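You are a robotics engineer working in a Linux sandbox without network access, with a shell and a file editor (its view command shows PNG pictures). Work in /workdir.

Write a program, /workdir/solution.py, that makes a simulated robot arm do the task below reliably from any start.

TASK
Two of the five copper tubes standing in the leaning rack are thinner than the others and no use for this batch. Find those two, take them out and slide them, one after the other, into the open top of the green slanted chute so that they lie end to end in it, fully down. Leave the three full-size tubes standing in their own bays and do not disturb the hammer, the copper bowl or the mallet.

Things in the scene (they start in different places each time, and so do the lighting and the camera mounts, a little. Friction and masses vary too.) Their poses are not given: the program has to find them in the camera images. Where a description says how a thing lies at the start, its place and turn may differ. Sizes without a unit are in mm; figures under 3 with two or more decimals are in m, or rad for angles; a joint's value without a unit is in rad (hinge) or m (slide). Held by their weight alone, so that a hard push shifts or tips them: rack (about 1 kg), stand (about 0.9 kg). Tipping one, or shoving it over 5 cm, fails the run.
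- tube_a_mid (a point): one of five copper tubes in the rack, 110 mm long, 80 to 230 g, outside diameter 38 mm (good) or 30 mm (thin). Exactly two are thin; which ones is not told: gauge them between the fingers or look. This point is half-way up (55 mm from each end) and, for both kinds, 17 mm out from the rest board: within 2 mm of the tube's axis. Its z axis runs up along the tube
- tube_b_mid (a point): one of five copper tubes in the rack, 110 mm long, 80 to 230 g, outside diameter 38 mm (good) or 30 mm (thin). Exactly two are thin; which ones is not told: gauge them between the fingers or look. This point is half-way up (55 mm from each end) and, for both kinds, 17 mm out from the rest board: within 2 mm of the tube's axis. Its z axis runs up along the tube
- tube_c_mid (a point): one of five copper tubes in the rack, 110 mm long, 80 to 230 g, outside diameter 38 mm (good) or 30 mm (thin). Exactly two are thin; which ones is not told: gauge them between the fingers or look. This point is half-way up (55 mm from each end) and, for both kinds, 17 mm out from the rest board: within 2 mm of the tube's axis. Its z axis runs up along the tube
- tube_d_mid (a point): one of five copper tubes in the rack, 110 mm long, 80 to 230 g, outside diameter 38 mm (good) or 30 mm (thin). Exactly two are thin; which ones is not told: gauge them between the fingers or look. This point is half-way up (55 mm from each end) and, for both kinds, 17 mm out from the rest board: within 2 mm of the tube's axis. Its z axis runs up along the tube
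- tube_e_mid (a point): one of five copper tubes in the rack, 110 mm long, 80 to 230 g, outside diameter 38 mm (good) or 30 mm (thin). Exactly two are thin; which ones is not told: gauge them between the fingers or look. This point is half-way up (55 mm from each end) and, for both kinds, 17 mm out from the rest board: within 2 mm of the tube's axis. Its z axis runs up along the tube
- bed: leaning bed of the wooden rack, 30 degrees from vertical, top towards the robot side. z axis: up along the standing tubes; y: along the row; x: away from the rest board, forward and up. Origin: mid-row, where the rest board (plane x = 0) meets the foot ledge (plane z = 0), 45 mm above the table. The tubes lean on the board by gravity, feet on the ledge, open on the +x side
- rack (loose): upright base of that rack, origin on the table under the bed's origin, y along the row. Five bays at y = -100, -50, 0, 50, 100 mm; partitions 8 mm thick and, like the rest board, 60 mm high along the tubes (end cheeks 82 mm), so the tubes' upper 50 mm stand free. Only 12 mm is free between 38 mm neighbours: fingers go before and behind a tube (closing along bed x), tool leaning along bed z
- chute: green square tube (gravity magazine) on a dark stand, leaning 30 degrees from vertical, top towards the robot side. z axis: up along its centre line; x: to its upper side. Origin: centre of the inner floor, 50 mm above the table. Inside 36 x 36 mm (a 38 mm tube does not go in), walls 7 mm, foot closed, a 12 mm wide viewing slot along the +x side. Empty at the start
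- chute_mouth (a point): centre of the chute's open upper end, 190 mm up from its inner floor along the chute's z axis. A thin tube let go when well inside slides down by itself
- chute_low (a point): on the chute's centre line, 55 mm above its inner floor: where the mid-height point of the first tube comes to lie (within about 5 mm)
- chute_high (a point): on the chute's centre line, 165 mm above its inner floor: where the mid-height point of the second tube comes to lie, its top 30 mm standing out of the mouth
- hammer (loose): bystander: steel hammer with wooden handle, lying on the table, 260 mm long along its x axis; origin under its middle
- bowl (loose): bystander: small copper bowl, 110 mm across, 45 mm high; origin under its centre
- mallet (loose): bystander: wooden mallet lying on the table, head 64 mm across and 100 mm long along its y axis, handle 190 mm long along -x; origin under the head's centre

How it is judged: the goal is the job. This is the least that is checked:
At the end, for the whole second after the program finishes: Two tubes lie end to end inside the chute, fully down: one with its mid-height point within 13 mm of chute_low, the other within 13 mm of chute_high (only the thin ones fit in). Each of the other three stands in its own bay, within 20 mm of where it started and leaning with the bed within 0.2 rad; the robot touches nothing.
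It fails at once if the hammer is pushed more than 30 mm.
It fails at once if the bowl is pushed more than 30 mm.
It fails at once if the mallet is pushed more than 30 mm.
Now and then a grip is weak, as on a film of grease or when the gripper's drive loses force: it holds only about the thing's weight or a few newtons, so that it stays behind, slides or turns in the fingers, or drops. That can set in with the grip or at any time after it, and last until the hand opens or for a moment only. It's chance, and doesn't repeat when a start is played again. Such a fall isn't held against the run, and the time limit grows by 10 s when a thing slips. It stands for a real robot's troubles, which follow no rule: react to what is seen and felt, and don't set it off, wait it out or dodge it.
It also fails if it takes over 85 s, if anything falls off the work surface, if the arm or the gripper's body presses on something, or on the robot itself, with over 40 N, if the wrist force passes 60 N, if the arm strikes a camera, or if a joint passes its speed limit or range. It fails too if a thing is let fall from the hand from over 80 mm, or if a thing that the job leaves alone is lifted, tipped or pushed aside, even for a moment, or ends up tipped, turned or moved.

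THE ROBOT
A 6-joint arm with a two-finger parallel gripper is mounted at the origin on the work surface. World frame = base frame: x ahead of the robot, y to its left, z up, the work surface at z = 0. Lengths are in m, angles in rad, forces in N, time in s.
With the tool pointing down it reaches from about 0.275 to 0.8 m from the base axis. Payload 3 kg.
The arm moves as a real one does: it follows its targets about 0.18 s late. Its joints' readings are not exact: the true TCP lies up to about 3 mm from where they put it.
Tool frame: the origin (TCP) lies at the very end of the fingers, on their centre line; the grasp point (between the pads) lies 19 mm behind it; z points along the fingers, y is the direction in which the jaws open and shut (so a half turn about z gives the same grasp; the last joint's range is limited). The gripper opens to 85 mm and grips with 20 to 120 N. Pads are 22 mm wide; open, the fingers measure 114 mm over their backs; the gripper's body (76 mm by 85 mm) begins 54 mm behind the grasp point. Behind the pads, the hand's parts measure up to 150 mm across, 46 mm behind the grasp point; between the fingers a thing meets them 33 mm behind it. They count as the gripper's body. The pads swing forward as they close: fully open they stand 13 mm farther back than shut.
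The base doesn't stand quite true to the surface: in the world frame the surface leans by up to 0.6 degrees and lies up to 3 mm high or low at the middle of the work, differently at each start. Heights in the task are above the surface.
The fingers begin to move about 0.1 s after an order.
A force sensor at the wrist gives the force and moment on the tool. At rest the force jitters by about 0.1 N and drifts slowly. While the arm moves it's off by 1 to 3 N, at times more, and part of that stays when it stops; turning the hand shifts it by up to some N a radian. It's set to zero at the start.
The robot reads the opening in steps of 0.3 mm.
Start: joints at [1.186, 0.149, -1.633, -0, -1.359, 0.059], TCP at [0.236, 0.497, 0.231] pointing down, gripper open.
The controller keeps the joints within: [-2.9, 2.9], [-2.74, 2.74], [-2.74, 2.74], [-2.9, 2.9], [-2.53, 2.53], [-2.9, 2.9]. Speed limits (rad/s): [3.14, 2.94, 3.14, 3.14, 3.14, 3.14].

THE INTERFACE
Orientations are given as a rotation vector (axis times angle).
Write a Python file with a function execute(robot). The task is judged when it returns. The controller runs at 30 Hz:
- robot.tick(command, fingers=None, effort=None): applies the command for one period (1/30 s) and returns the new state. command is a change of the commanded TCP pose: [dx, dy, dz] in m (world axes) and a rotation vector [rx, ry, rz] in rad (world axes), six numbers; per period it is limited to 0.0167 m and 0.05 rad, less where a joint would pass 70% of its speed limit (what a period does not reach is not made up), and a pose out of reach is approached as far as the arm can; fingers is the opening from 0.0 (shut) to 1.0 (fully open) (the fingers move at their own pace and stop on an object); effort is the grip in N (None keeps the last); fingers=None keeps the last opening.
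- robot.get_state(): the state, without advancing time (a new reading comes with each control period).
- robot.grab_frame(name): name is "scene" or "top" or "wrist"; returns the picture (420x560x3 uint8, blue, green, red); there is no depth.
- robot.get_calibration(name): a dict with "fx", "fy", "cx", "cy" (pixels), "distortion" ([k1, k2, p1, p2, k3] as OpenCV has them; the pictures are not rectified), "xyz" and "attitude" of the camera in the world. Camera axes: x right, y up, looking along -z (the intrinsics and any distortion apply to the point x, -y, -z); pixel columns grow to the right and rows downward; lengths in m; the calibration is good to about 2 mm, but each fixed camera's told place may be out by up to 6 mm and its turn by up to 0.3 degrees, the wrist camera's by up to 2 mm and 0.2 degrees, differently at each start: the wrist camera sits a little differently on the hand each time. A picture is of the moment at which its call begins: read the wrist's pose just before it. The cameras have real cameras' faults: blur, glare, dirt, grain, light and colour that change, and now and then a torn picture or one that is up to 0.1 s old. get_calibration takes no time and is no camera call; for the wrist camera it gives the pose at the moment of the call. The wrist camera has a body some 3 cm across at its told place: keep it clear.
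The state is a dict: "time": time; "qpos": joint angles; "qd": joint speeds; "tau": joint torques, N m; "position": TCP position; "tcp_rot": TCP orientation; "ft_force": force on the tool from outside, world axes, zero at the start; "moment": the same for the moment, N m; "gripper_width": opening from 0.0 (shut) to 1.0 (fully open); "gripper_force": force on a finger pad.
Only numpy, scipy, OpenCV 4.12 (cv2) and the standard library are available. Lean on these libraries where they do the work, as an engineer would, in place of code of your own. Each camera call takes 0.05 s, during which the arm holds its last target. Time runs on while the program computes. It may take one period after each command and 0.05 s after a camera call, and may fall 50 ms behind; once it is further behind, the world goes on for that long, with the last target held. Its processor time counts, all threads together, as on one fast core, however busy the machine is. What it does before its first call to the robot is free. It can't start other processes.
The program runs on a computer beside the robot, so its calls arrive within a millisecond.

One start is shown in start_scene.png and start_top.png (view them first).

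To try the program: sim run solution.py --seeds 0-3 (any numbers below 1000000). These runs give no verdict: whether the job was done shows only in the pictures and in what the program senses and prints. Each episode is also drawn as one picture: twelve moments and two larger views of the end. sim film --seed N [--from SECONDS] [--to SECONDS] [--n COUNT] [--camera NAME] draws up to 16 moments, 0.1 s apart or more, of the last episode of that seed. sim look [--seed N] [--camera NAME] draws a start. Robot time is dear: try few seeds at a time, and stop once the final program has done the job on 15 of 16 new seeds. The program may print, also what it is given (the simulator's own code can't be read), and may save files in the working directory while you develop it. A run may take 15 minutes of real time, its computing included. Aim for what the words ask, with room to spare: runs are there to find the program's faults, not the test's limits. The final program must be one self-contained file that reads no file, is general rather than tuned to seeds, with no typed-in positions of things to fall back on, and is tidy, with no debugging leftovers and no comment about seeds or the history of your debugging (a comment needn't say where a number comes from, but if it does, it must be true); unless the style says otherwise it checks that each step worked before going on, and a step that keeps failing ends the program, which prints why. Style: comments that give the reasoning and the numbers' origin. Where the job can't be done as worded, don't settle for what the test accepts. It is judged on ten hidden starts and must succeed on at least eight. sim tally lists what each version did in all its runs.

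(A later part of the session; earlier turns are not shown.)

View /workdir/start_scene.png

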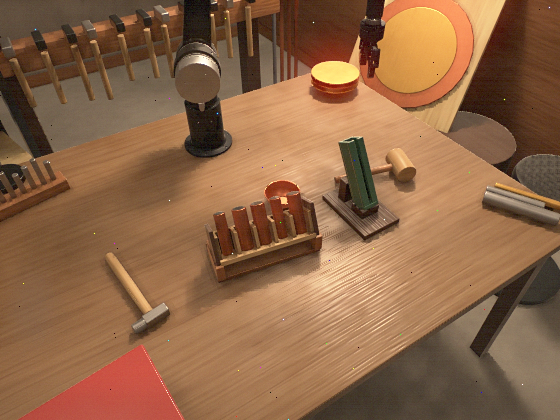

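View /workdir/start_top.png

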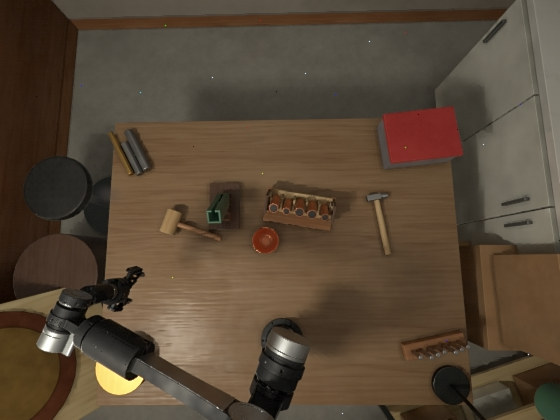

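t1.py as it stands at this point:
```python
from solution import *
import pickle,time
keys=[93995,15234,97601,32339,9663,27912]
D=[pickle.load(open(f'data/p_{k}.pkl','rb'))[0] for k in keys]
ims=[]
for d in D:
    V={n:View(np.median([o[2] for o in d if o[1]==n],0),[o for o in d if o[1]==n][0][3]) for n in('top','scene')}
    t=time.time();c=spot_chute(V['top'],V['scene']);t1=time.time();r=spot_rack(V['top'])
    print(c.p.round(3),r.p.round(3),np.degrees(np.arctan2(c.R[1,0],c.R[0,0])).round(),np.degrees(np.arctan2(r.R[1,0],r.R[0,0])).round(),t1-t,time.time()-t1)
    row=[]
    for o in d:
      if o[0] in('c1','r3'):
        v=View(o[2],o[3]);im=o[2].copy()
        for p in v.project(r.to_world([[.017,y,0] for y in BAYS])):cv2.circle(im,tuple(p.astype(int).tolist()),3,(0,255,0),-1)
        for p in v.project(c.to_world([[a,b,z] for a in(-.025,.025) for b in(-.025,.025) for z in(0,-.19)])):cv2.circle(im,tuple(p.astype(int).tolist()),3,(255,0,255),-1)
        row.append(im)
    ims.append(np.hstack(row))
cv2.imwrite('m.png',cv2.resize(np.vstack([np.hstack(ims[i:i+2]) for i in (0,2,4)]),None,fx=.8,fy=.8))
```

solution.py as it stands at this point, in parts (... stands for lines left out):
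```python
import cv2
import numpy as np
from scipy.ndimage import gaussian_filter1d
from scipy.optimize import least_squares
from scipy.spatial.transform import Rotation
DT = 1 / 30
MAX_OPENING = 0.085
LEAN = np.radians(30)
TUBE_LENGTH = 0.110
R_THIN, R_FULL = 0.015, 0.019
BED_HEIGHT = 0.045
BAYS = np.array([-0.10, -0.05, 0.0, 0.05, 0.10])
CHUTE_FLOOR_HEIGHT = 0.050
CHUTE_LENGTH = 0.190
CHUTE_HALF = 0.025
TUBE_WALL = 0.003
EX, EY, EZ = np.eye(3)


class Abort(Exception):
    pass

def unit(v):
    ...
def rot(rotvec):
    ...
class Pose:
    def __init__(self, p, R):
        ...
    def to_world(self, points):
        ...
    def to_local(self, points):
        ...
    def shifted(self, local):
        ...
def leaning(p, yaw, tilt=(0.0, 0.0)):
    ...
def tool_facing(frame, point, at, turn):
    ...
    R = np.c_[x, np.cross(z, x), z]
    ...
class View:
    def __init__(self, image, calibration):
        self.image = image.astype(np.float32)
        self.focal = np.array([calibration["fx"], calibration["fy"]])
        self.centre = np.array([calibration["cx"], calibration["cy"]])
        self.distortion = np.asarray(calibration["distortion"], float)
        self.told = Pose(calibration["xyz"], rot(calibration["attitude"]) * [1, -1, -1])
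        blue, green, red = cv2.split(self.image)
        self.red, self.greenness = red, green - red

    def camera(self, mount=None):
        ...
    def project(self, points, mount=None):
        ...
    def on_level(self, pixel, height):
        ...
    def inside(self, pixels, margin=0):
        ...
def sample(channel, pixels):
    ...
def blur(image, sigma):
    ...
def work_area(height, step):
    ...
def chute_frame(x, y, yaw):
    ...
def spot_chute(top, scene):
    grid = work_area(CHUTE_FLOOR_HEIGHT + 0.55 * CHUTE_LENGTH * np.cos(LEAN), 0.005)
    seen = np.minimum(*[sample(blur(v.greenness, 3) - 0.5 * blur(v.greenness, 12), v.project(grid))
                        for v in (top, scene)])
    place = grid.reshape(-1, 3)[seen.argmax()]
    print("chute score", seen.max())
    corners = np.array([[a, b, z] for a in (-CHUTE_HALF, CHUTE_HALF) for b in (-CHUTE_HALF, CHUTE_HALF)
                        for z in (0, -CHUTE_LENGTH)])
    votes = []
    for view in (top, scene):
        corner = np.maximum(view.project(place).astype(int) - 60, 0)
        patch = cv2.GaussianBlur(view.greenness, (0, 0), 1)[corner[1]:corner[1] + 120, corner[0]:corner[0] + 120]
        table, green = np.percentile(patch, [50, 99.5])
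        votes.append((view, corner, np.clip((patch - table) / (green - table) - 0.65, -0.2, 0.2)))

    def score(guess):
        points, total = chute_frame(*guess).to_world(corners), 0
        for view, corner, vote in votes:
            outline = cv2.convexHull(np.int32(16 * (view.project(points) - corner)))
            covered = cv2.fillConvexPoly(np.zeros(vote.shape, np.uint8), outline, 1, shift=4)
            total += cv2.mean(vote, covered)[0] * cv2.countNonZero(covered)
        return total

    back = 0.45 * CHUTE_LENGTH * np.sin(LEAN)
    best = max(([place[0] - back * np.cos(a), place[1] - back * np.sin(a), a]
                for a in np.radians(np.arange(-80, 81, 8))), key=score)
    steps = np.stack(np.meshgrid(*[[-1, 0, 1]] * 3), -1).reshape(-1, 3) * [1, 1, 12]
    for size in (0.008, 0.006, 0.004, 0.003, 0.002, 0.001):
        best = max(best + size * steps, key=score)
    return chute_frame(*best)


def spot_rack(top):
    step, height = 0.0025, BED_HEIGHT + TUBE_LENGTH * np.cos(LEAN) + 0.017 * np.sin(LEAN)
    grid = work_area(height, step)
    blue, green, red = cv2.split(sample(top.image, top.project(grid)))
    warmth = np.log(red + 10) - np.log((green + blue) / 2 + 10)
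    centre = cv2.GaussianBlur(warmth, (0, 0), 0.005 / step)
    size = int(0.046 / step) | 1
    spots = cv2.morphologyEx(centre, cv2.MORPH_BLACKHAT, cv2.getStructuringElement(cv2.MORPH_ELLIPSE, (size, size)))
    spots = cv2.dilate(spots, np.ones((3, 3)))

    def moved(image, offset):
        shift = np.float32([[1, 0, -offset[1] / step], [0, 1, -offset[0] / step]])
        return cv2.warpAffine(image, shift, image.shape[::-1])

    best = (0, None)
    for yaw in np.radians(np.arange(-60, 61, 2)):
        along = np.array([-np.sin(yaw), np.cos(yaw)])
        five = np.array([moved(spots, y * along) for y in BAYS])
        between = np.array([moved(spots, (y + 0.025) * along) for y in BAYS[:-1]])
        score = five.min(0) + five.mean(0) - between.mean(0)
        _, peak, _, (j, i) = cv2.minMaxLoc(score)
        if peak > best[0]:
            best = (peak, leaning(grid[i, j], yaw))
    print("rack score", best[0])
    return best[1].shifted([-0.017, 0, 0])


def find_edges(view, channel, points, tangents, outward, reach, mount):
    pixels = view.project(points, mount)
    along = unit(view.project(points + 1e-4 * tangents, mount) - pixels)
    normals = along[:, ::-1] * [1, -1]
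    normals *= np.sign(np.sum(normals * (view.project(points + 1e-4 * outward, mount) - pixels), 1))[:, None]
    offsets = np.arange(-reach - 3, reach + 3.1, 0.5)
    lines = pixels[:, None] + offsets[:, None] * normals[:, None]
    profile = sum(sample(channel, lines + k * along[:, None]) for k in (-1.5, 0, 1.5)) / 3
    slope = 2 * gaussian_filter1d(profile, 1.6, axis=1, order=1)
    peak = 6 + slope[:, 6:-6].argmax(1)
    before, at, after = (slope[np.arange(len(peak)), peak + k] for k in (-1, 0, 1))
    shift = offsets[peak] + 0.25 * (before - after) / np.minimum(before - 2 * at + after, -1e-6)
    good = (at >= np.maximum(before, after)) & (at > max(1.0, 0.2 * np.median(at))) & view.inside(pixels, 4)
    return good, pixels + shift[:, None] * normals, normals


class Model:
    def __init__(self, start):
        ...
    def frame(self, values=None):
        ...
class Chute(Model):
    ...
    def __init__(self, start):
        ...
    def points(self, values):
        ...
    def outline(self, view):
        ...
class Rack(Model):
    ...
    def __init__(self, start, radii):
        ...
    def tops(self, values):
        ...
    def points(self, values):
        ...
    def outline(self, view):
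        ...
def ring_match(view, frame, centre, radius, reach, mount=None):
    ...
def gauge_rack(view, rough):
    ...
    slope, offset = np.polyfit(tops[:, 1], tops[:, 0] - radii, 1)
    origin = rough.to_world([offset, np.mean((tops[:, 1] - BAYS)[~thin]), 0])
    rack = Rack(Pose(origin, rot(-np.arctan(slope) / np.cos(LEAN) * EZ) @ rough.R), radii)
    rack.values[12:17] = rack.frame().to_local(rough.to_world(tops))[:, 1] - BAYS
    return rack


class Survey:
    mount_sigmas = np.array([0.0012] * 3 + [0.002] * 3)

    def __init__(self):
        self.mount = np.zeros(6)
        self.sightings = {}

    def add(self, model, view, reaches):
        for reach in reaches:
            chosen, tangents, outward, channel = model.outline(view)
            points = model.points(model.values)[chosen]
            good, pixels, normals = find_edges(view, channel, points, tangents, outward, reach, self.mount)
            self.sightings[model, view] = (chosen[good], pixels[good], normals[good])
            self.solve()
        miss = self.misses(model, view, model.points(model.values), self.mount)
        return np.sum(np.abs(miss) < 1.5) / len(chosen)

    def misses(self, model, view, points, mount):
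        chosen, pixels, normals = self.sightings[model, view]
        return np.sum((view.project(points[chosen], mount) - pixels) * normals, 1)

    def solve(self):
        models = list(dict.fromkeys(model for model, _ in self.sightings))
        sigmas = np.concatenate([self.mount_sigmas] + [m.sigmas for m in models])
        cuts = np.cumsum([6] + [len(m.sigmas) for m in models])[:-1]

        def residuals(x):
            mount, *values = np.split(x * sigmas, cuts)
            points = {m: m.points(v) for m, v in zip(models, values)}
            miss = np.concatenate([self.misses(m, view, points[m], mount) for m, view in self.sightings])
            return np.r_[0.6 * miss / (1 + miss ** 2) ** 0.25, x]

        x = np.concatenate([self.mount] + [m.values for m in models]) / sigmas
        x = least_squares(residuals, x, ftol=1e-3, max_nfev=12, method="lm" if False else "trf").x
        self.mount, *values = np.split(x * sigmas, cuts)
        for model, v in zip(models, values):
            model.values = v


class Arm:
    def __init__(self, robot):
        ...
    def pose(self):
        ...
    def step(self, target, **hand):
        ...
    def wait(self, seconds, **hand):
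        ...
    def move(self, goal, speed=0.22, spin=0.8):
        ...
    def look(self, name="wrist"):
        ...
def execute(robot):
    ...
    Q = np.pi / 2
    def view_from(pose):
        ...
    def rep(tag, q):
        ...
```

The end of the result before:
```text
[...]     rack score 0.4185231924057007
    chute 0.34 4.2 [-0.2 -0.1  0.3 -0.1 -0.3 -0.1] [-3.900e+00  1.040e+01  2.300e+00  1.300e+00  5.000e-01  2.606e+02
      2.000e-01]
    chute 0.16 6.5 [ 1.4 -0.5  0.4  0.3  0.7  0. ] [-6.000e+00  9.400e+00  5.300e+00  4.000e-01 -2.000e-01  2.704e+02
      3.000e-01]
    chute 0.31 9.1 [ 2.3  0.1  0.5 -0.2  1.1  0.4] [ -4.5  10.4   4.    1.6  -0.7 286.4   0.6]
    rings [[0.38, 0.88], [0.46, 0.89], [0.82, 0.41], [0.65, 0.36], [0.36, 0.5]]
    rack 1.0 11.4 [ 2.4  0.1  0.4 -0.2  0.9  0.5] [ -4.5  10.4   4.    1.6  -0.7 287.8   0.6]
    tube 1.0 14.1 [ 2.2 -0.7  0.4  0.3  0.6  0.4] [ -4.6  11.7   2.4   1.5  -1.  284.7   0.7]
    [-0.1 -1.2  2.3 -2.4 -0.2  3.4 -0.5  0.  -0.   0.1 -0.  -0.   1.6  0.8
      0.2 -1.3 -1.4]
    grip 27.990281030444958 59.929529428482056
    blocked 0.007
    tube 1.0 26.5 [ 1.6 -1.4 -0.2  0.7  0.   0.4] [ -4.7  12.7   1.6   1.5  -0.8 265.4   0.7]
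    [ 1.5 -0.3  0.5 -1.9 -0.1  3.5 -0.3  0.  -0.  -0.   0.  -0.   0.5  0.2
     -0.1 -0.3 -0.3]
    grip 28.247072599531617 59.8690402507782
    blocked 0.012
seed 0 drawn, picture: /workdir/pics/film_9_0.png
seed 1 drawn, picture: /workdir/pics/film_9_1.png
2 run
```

```bash
cd /workdir; cat > show.py <<'E'
import sys,pickle,cv2,numpy as np
fr,log=pickle.load(open(f'data/r_{sys.argv[1]}.pkl','rb'))
ims=[]
for n,im,cal,st in fr[::3]:
    im=im.copy();cv2.putText(im,f"{len(ims)} t={st['time']:.1f}",(5,20),0,.7,(255,255,0),2);ims.append(im)
sel=eval(sys.argv[2]) if len(sys.argv)>2 else range(2,len(ims))
ims=[ims[i] for i in sel]
while len(ims)%4:ims.append(ims[0]*0)
m=np.vstack([np.hstack(ims[i:i+4]) for i in range(0,len(ims),4)])
cv2.imwrite(sys.argv[3] if len(sys.argv)>3 else 'm.png',cv2.resize(m,None,fx=.8,fy=.8,interpolation=cv2.INTER_AREA))
E
python3 show.py 93995 "range(2,14)"; python3 show.py 15234 "range(2,14)" m2.png
```

View /workdir/m.png

View /workdir/m2.png

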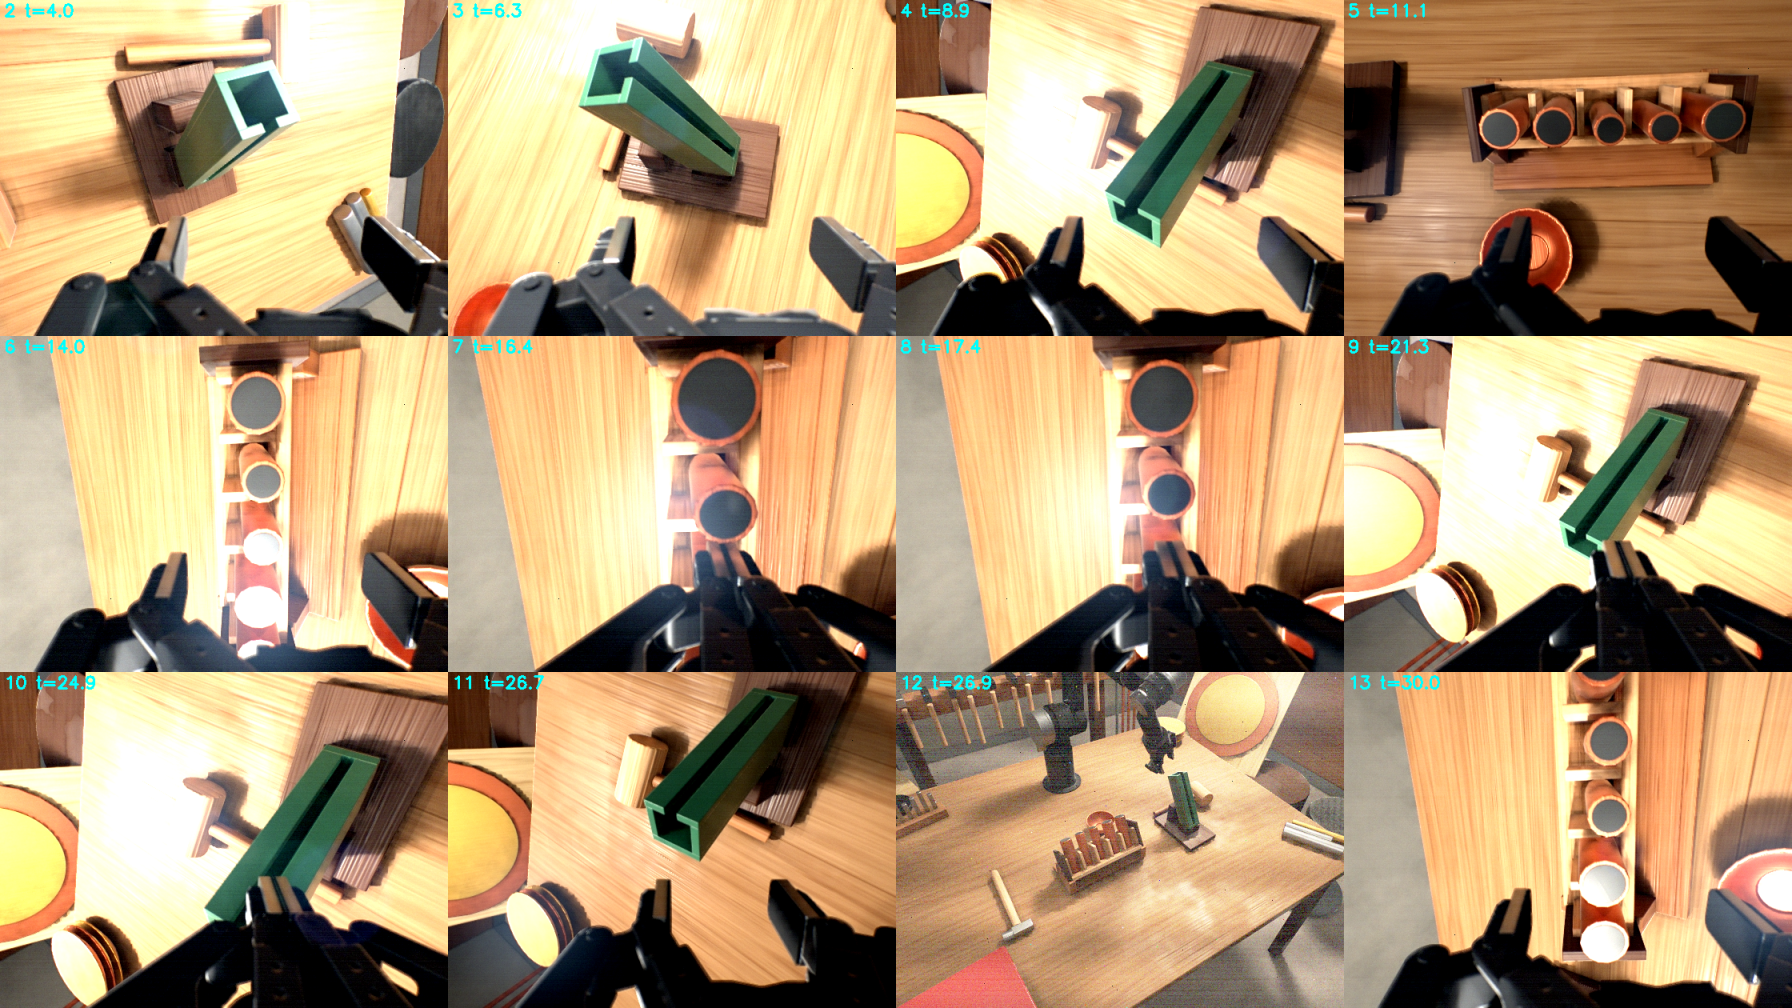

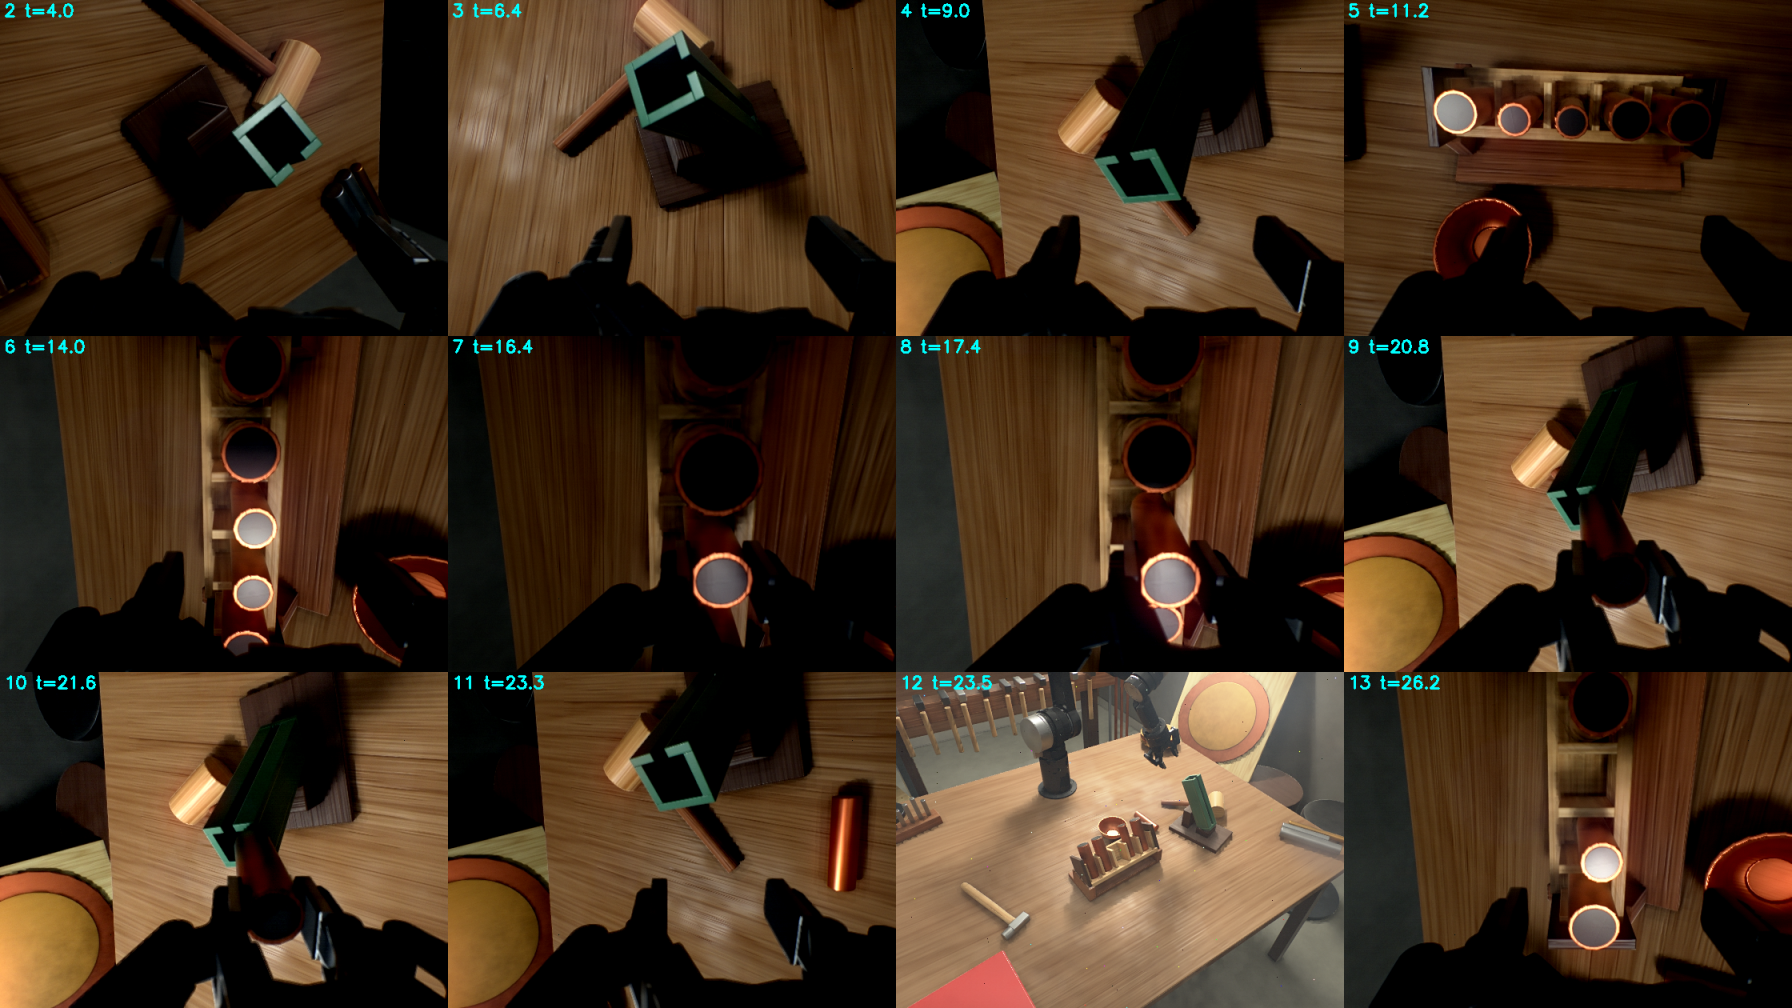

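```bash
cd /workdir; cat > t2.py <<'E'
from solution import *
import pickle
np.set_printoptions(precision=3,suppress=True,linewidth=160)
for k in (93995,15234):
    fr,log=pickle.load(open(f'data/r_{k}.pkl','rb'))
    V=[View(np.median([f[1] for f in fr[i:i+3]],0),fr[i][2]) for i in range(0,len(fr),3)]
    c=spot_chute(V[0],V[1]);print(c.p,np.degrees(np.arctan2(c.R[1,0],c.R[0,0])))
    for f in fr[6:24:3]:print(f[3]['position'],f[3]['qpos'])
    if k==93995: a=[V[6].image[200:400,230:430],V[2].image[40:240,200:400],V[13].image[200:400,230:430]]
    else: a+=[V[9].image[150:350,220:420],V[5].image[50:250,300:500],V[8].image[170:370,230:430]]
a=[cv2.resize(x,None,fx=3,fy=3,interpolation=cv2.INTER_NEAREST) for x in a]
a[3:]=[255*(x/255)**.5 for x in a[3:]]
cv2.imwrite('m.png',np.vstack([np.hstack(a[:3]),np.hstack(a[3:])]).astype(np.uint8))
E
python3 t2.py
```

View /workdir/m.png

```text
chute score 9.637404
[0.496 0.231 0.215] 86.43853643729676
[0.497 0.232 0.284] [ 0.228 -0.014 -1.726  0.474 -1.301 -2.885]
[0.543 0.19  0.254] [ 0.119  0.298 -1.449  0.494 -1.547 -1.778]
[0.498 0.235 0.276] [ 0.179  0.195 -1.539  0.555 -1.54  -0.186]
[ 0.388 -0.076  0.246] [-0.265 -0.737 -2.362  0.218 -1.045 -0.329]
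[ 0.446 -0.104  0.199] [-0.284 -0.522 -2.354  0.251 -0.785  1.172]
[ 0.48  -0.102  0.141] [-0.251 -0.33  -2.345  0.284 -0.601  1.143]
chute score 17.307364
[0.499 0.288 0.215] 76.56225322921506
[0.501 0.257 0.267] [ 0.271 -0.045 -1.8    0.496 -1.163 -2.786]
[0.517 0.217 0.239] [ 0.158  0.105 -1.701  0.542 -1.302 -1.578]
[0.484 0.272 0.264] [ 0.277  0.029 -1.731  0.532 -1.286  0.114]
[ 0.425 -0.063  0.23 ] [-0.176 -0.629 -2.346  0.173 -0.924 -0.352]
[ 0.486 -0.037  0.185] [-0.042 -0.398 -2.305  0.073 -0.715  1.428]
[ 0.521 -0.035  0.13 ] [-0.03  -0.207 -2.28   0.08  -0.547  1.424]
```

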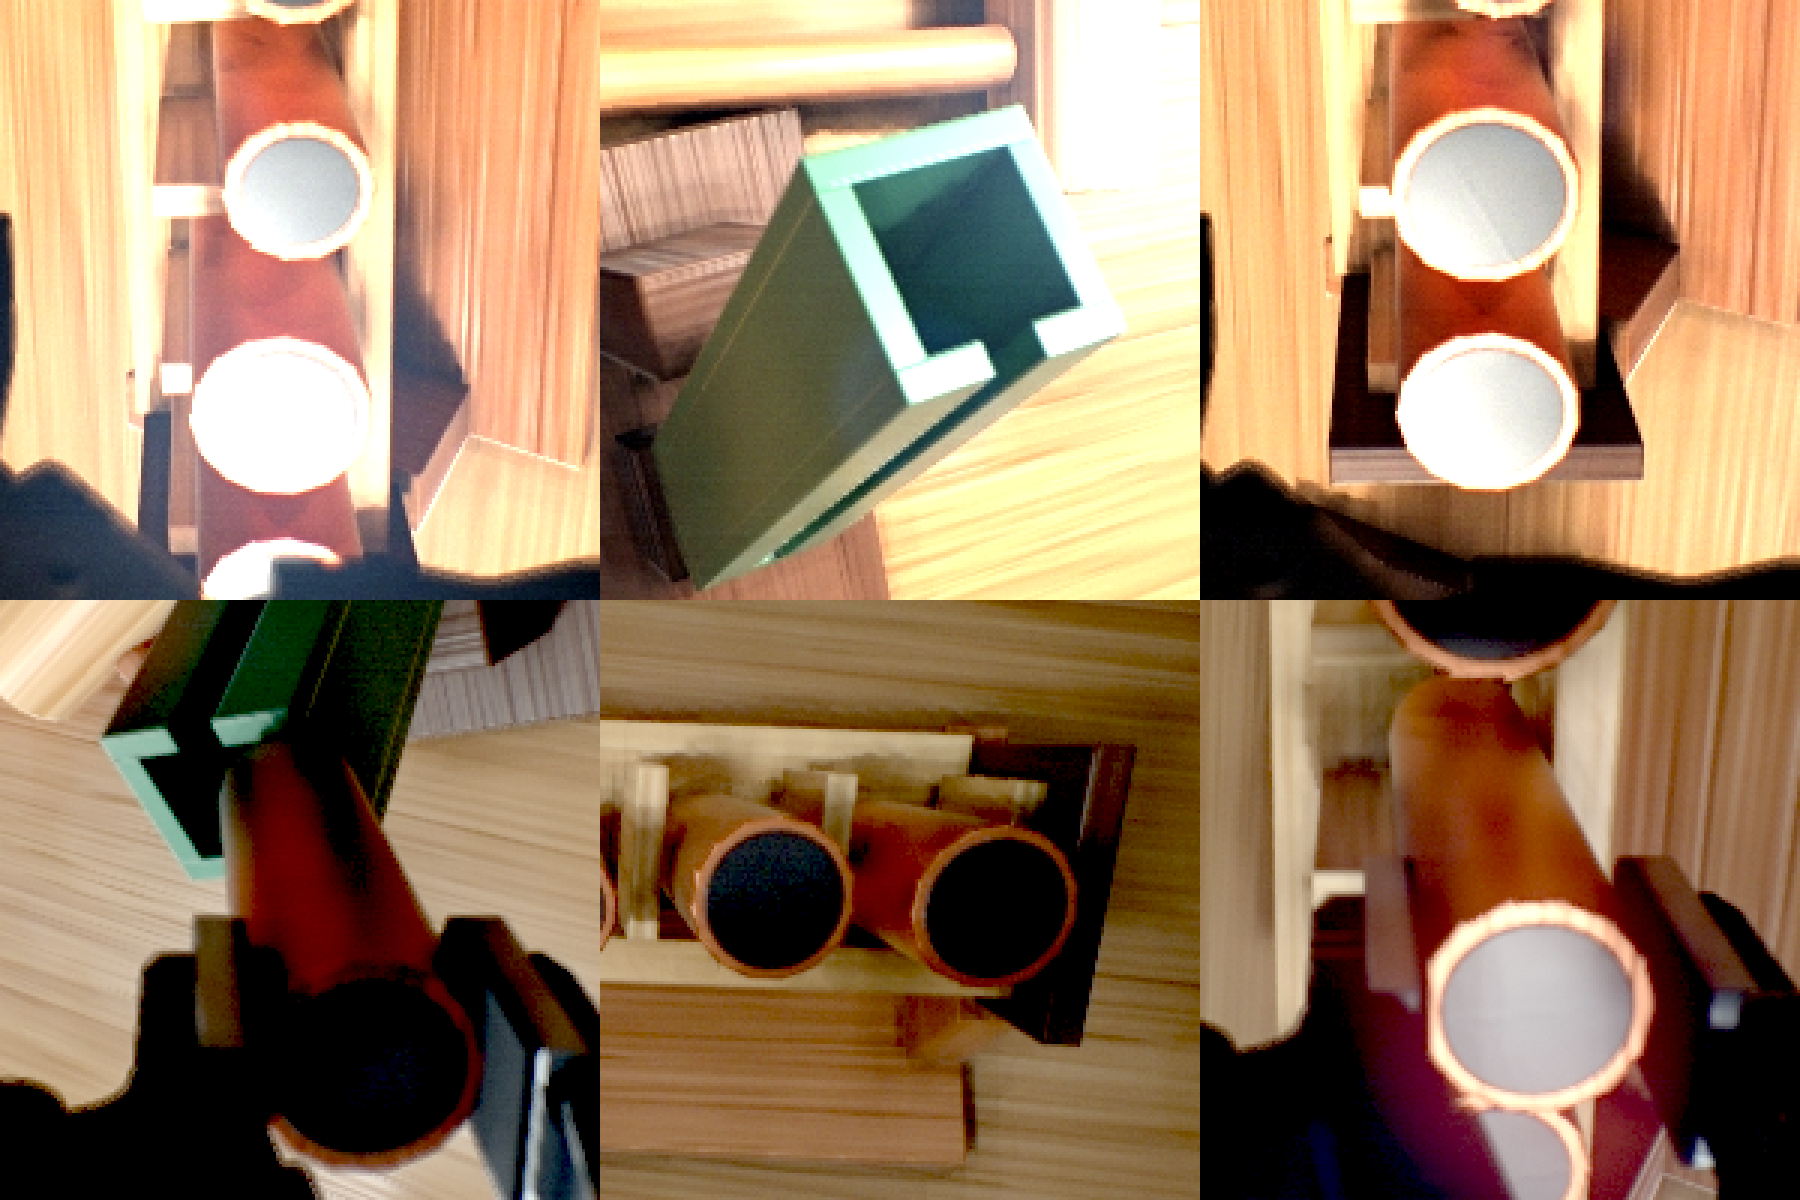

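View /workdir/pics/film_9_1.png

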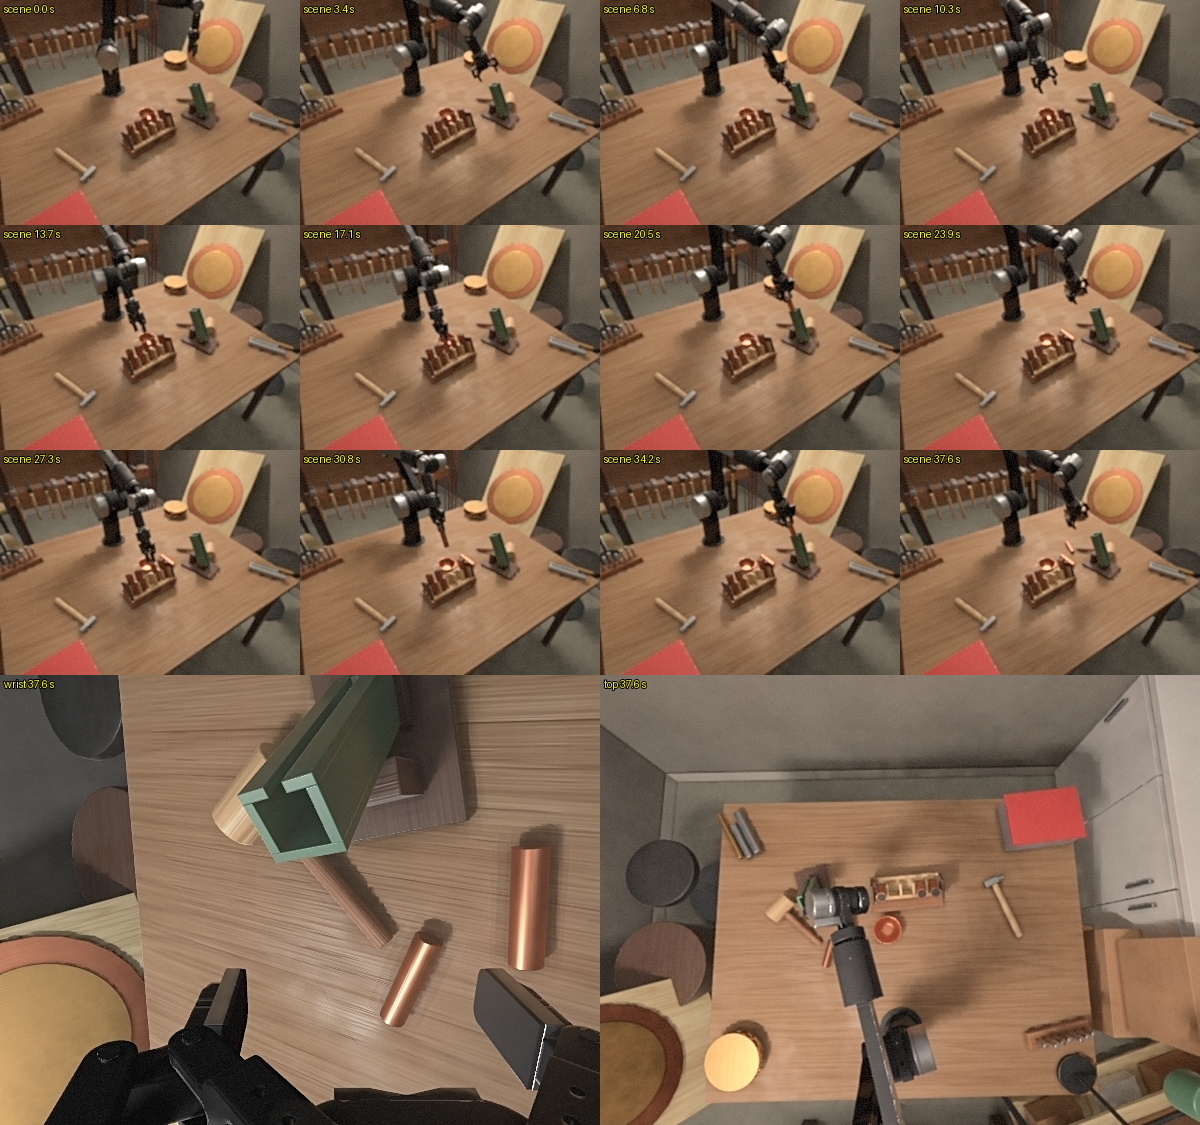

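```bash
cd /workdir; python3 - <<'E'
s=open('solution.py').read()
s=s.replace('''        self.red, self.greenness = red, green - red
''','''        self.greenness = green - red
        self.tones = np.sqrt(self.image + 4)
''')
a=s.index('        votes.append((view');b=s.index('def spot_rack')
s=s[:a]+'''        votes.append((view, corner, np.clip((patch - table) / (green - table) - 0.5, -0.25, 0.25)))

    def score(guess):
        points, total = chute_frame(*guess).to_world(corners), 0
        for view, corner, vote in votes:
            outline = cv2.convexHull(np.int32(16 * (view.project(points) - corner)))
            covered = cv2.fillConvexPoly(np.zeros(vote.shape, np.uint8), outline, 1, shift=4)
            total += cv2.mean(vote, covered)[0] * cv2.countNonZero(covered)
        return total

    def climb(yaw):
        back = 0.45 * CHUTE_LENGTH * np.sin(LEAN)
        guess = np.array([place[0] - back * np.cos(yaw), place[1] - back * np.sin(yaw), yaw])
        for size in (0.016, 0.012, 0.008, 0.004, 0.002):
            guess = max((guess + [size * i, size * j, 0] for i in (-1, 0, 1) for j in (-1, 0, 1)), key=score)
        return guess

    return chute_frame(*max(map(climb, np.radians(np.arange(-60, 61, 6))), key=score))


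'''+s[b:]
a=s.index('def find_edges');b=s.index('class Survey')
s=s[:a]+'''def ring_pattern(radius, count=32):
    angles = np.linspace(0, 2 * np.pi, count, endpoint=False)
    out = np.c_[np.cos(angles), np.sin(angles), 0 * angles]
    return np.r_[out * (radius - TUBE_WALL), out * radius], np.r_[-out, out]


def mouth_pattern():
    points, normals = [], []
    for half, sign in ((CHUTE_BORE, -1), (CHUTE_HALF, 1)):
        for out, along in ((EX, EY), (EY, EX), (-EX, EY), (-EY, EX)):
            for s in np.linspace(0.003 - half, half - 0.003, 12):
                if out[0] < 0.5 or abs(s) > 0.008:
                    points.append(half * out + s * along)
                    normals.append(sign * out)
    return np.array(points), np.array(normals)


def match_rim(view, frame, pattern, reach, mount=None):
    points, normals = pattern
    step = 0.0005
    cut, half = round(reach / step), round(np.abs(points).max() / step) + 1
    span = np.arange(-cut - half, cut + half + 1) * step
    grid = np.stack(np.meshgrid(span, span, [0], indexing="ij"), -1)[:, :, 0]
    patch = blur(sample(view.tones, view.project(frame.to_world(grid), mount)), 1.0)
    gx, gy = np.gradient(patch, axis=(0, 1))
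    xx, yy, xy = (gx * gx).sum(2), (gy * gy).sum(2), (gx * gy).sum(2)
    bx, by = np.gradient(patch.max(2))
    bright = np.sqrt(bx * bx + by * by + 0.01)
    field = np.dstack([(xx - yy) / (xx + yy + 0.03), 2 * xy / (xx + yy + 0.03), bx / bright, by / bright])
    nx, ny = normals[:, 0], normals[:, 1]
    inner = np.sum(points * normals, 1) < 0
    template = np.zeros((2 * half + 1, 2 * half + 1, 4), np.float32)
    i, j = (np.round(points[:, :2] / step).astype(int) + half).T
    template[i, j] = np.c_[nx * nx - ny * ny, 2 * nx * ny, -nx * inner, -ny * inner] / (len(points) + inner.sum())
    _, score, _, (j, i) = cv2.minMaxLoc(cv2.matchTemplate(field, template, cv2.TM_CCORR))
    return score, frame.shifted([(i - cut) * step, (j - cut) * step, 0])


def find_edges(view, points, tangents, reach, mount):
    pixels = view.project(points, mount)
    along = unit(view.project(points + 1e-4 * tangents, mount) - pixels)
    normals = along[:, ::-1] * [1, -1]
    offsets = np.arange(-reach - 3, reach + 3.1, 0.5)
    lines = pixels[:, None] + offsets[:, None] * normals[:, None]
    profile = sum(sample(view.tones, lines + k * along[:, None]) for k in (-1, 0, 1)) / 3
    slope = 2 * np.linalg.norm(gaussian_filter1d(profile, 1.4, axis=1, order=1), axis=2)
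    peak = 6 + slope[:, 6:-6].argmax(1)
    before, at, after = (slope[np.arange(len(peak)), peak + k] for k in (-1, 0, 1))
    shift = offsets[peak] + 0.25 * (before - after) / np.minimum(before - 2 * at + after, -1e-6)
    good = (at >= np.maximum(before, after)) & (at > max(0.15, 0.25 * np.median(at))) & view.inside(pixels, 4)
    return good, pixels + shift[:, None] * normals, normals


class Model:
    def __init__(self, start):
        self.start = start
        self.values = np.zeros(len(self.sigmas))

    def frame(self, values=None):
        values = self.values if values is None else values
        return Pose(self.start.p + values[:3], rot(values[3:6]) @ self.start.R)


class Chute(Model):
    sigmas = np.array([0.02, 0.02, 0.003, 0.006, 0.006, 0.2, 0.0004])
    rim, normals = mouth_pattern()

    def points(self, values):
        return self.frame(values).to_world(self.rim + values[6] * self.normals)

    def tangents(self):
        return np.cross(EZ, self.normals) @ self.frame().R.T


class Rack(Model):
    sigmas = np.r_[0.02, 0.02, 0.003, 0.006, 0.006, 0.2, 0.0004, [0.0004] * 5, [0.004] * 5]

    def __init__(self, start, radii):
        super().__init__(start)
        self.radii = radii
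        self.rims, self.normals = map(np.array, zip(*map(ring_pattern, radii)))

    def tops(self, values):
        return np.c_[self.radii + values[7:12], BAYS + values[12:17], np.zeros(5)]

    def points(self, values):
        local = self.tops(values)[:, None] + self.rims + values[6] * self.normals
        return self.frame(values).to_world(local.reshape(-1, 3))

    def tangents(self):
        return np.cross(EZ, self.normals.reshape(-1, 3)) @ self.frame().R.T


def match_mouth(view, rough, yaws, reach, mount=None):
    return max((match_rim(view, Pose(rough.p, rot(a * EZ) @ rough.R), mouth_pattern(), reach, mount) for a in yaws),
               key=lambda match: match[0])


def gauge_rack(view, rough):
    matches = [[match_rim(view, rough.shifted([0.017, y, 0]), ring_pattern(r), 0.02) for r in (R_THIN, R_FULL)]
               for y in BAYS]
    scores = np.array([[m[0] for m in pair] for pair in matches])
    print("rings", scores.round(2).tolist())
    thin = np.zeros(5, bool)
    thin[np.argsort(scores[:, 1] - scores[:, 0])[:2]] = True
    radii = np.where(thin, R_THIN, R_FULL)
    tops = rough.to_local([pair[0 if t else 1][1].p for pair, t in zip(matches, thin)])
    slope, offset = np.polyfit(tops[:, 1], tops[:, 0] - radii, 1)
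    origin = rough.to_world([offset, np.mean((tops[:, 1] - BAYS)[~thin]), 0])
    rack = Rack(Pose(origin, rot(-np.arctan(slope) / np.cos(LEAN) * EZ) @ rough.R), radii)
    rack.values[12:17] = rack.frame().to_local(rough.to_world(tops))[:, 1] - BAYS
    return rack


'''+s[b:]
a=s.index('    def add(self');b=s.index('    def misses')
s=s[:a]+'''    def add(self, model, view, chosen=None, offset=0):
        chosen = np.arange(len(model.tangents())) if chosen is None else chosen
        for _ in range(2):
            points = model.points(model.values)[chosen] + offset
            good, pixels, normals = find_edges(view, points, model.tangents()[chosen], 2, self.mount)
            self.sightings[model, view] = (chosen[good], pixels[good], normals[good])
            self.solve()
            offset = 0
        miss = self.misses(model, view, model.points(model.values), self.mount)
        return np.sum(np.abs(miss) < 1.0) / len(chosen)

'''+s[b:]
s=s.replace("TUBE_WALL = 0.003","CHUTE_BORE = 0.018\nTUBE_WALL = 0.003").replace(', method="lm" if False else "trf"','')
open('solution.py','w').write(s)
E
python3 t1.py
cat > t2.py <<'E'
from solution import *
import pickle,time
np.set_printoptions(precision=2,suppress=True,linewidth=160)
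ims=[]
def draw(v,P,mount):
    im=cv2.resize((255*(v.image/255)**.6).astype(np.uint8),None,fx=3,fy=3,interpolation=cv2.INTER_CUBIC)
    px=(v.project(P,mount)+.5)*3-.5
    for p in px:cv2.circle(im,tuple(np.round(p).astype(int).tolist()),1,(255,0,255),-1)
    c=np.clip(px.mean(0).astype(int)-200,0,[1280,860]);ims.append(im[c[1]:c[1]+400,c[0]:c[0]+400])
for k in (93995,15234):
    fr,log=pickle.load(open(f'data/r_{k}.pkl','rb'))
    V=[View(np.median([f[1] for f in fr[i:i+3]],0),fr[i][2]) for i in range(0,len(fr),3)]
    c=spot_chute(V[0],V[1]);print(c.p,np.degrees(np.arctan2(c.R[1,0],c.R[0,0])))
    t=time.time();sc,f=match_mouth(V[2],c,np.radians(np.arange(-18,19,3)),0.025);print(sc,f.p,np.degrees(np.arctan2(f.R[1,0],f.R[0,0])),time.time()-t)
    ch=Chute(f);S=Survey()
    for v in V[2:5]:
        sc,f=match_rim(v,ch.frame(),mouth_pattern(),.01,S.mount)
        t=time.time();q=S.add(ch,v,offset=f.p-ch.frame().p);print(sc,q,S.mount*1e3,ch.values*1e3,time.time()-t)
    rack=gauge_rack(V[5],spot_rack(V[0]))
    print(S.add(rack,V[5]),S.mount*1e3,rack.values*1e3)
    for v,b in zip((V[6],V[13]),np.flatnonzero(rack.radii==R_THIN)):
        g=rack.frame().shifted(rack.tops(rack.values)[b])
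        sc,f=match_rim(v,g,ring_pattern(R_THIN),.01,S.mount)
        print(sc,(f.p-g.p)*1e3,S.add(rack,v,np.arange(64)+64*b,f.p-g.p),S.mount*1e3,rack.values*1e3)
    for (m,v),(c,_,_) in S.sightings.items():
        draw(v,m.points(m.values)[c],S.mount)
cv2.imwrite('m.png',np.vstack([np.hstack(ims[i:i+4]) for i in (0,4,8)]))
E
python3 t2.py
```

View /workdir/m.png

```text
chute score 9.5989275
rack score 0.3234640657901764
[0.445 0.271 0.215] [ 0.46  -0.081  0.14 ] 6.0 2.0 0.37582850456237793 0.3876221179962158
chute score 17.406322
rack score 0.4173085391521454
[0.482 0.311 0.215] [ 0.488 -0.032  0.14 ] 12.0 6.0 0.37125372886657715 0.3970048427581787
chute score 15.820293
rack score 0.5119842886924744
[0.488 0.151 0.215] [ 0.486 -0.249  0.14 ] 6.0 -22.0 0.3708491325378418 0.3898887634277344
chute score 23.73936
rack score 0.36834025382995605
[0.551 0.172 0.215] [ 0.558 -0.143  0.14 ] 12.0 0.0 0.3708972930908203 0.4260268211364746
chute score 16.525646
rack score 0.34808358550071716
[0.455 0.306 0.215] [ 0.536 -0.014  0.14 ] 12.0 -22.0 0.3643612861633301 0.48601388931274414
chute score 23.451408
rack score 0.4552574157714844
[0.475 0.109 0.215] [ 0.526 -0.224  0.14 ] 12.0 -14.0 0.3616158962249756 0.396925687789917
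chute score 9.637404
[0.45 0.27 0.21] 6.0
0.8944574594497681 [0.44 0.28 0.21] 6.0 0.5894644260406494
0.8944574594497681 0.8255813953488372 [-0.31 -0.16  0.6  -0.09 -0.29 -0.13] [ -1.27  -3.87   4.32   0.89   0.98 -25.76   0.24] 0.040436506271362305
0.9706934094429016 0.9069767441860465 [-0.42 -1.46  0.07  0.95 -0.55 -0.  ] [ -2.96  -4.06   4.64   0.05  -1.25 -25.94   0.24] 0.05209755897521973
0.9611155390739441 0.7558139534883721 [-0.18 -1.95  0.13  1.59 -0.64 -1.25] [ -3.43  -3.39   4.14  -0.09  -0.71 -23.33   0.23] 0.05856490135192871
rack score 0.3229410946369171
rings [[0.42, 0.96], [0.92, 0.41], [0.87, 0.39], [0.48, 0.92], [0.46, 0.96]]
0.446875 [-0.22 -1.91 -0.07  1.52 -0.51 -1.3 ] [ 1.32 -0.53 -1.65  1.33 -0.48  0.5  -0.78 -0.15  0.17 -0.    0.02 -0.05 -2.36 -0.54 -0.78  1.34  2.31]
0.915919840335846 [1.21 2.54 0.75] 0.421875 [-0.1  -2.14  0.2   1.68 -0.85 -1.95] [ 0.68 -0.11  1.68 -0.83 -1.06  1.23 -0.65 -0.3   0.45 -0.02 -0.03 -0.09 -1.03  0.43 -0.83  0.53  0.89]
0.931752622127533 [0.86 0.03 0.5 ] 0.671875 [-0.03 -2.3   0.1   1.86 -1.13 -1.72] [ 1.26 -0.01  1.93 -0.99 -1.22 -1.84 -0.38 -0.38  0.32  0.39 -0.14 -0.18 -1.05  0.29 -0.63  0.48  0.9 ]
chute score 17.307364
[0.48 0.31 0.21] 12.0
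0.9835894107818604 [0.49 0.31 0.22] 18.0 0.6088933944702148
0.9835894107818604 0.9767441860465116 [ 0.12  0.06 -0.21 -0.04  0.11  0.01] [ 0.45  1.25 -1.55 -0.05  0.18 -6.58 -0.06] 0.03717207908630371
0.9832190871238708 0.9069767441860465 [ 1.01 -1.3  -0.64  0.87  0.88  0.09] [-1.25  2.05 -0.4  -1.07  1.24 -3.84  0.04] 0.06851720809936523
0.9758167266845703 0.9302325581395349 [ 1.13 -1.75 -0.29  1.37  1.13 -1.04] [-1.34  2.87 -1.05 -0.71  3.71 -0.57  0.08] 0.071319580078125
rack score 0.4185231924057007
rings [[0.41, 0.93], [0.5, 0.9], [0.91, 0.47], [0.94, 0.35], [0.44, 0.93]]
0.5 [ 1.1  -1.7  -0.45  1.37  1.27 -1.08] [ 0.99  0.7  -1.38  1.5   0.32 -5.61 -0.53  0.08 -0.12 -0.2   0.33 -0.11  0.05  0.64  0.44 -0.71 -0.4 ]
0.9462939500808716 [ 1.4  -1.93  0.75] 0.828125 [ 1.18 -1.65 -0.48  2.17  1.2  -1.  ] [ 2.26  0.65 -3.39  0.95  0.41 -7.12 -0.39 -0.03 -0.29  0.35  0.19 -0.25 -0.73  0.31  0.04 -0.23  0.62]
0.9236584901809692 [0. 0. 0.] 0.828125 [ 1.21 -1.73 -0.58  2.07  0.83 -1.16] [ 2.33  0.77 -3.4   1.25  0.35 -6.96 -0.4  -0.03 -0.3   0.33  0.22 -0.25 -0.81  0.25 -0.07  0.02  0.64]
```

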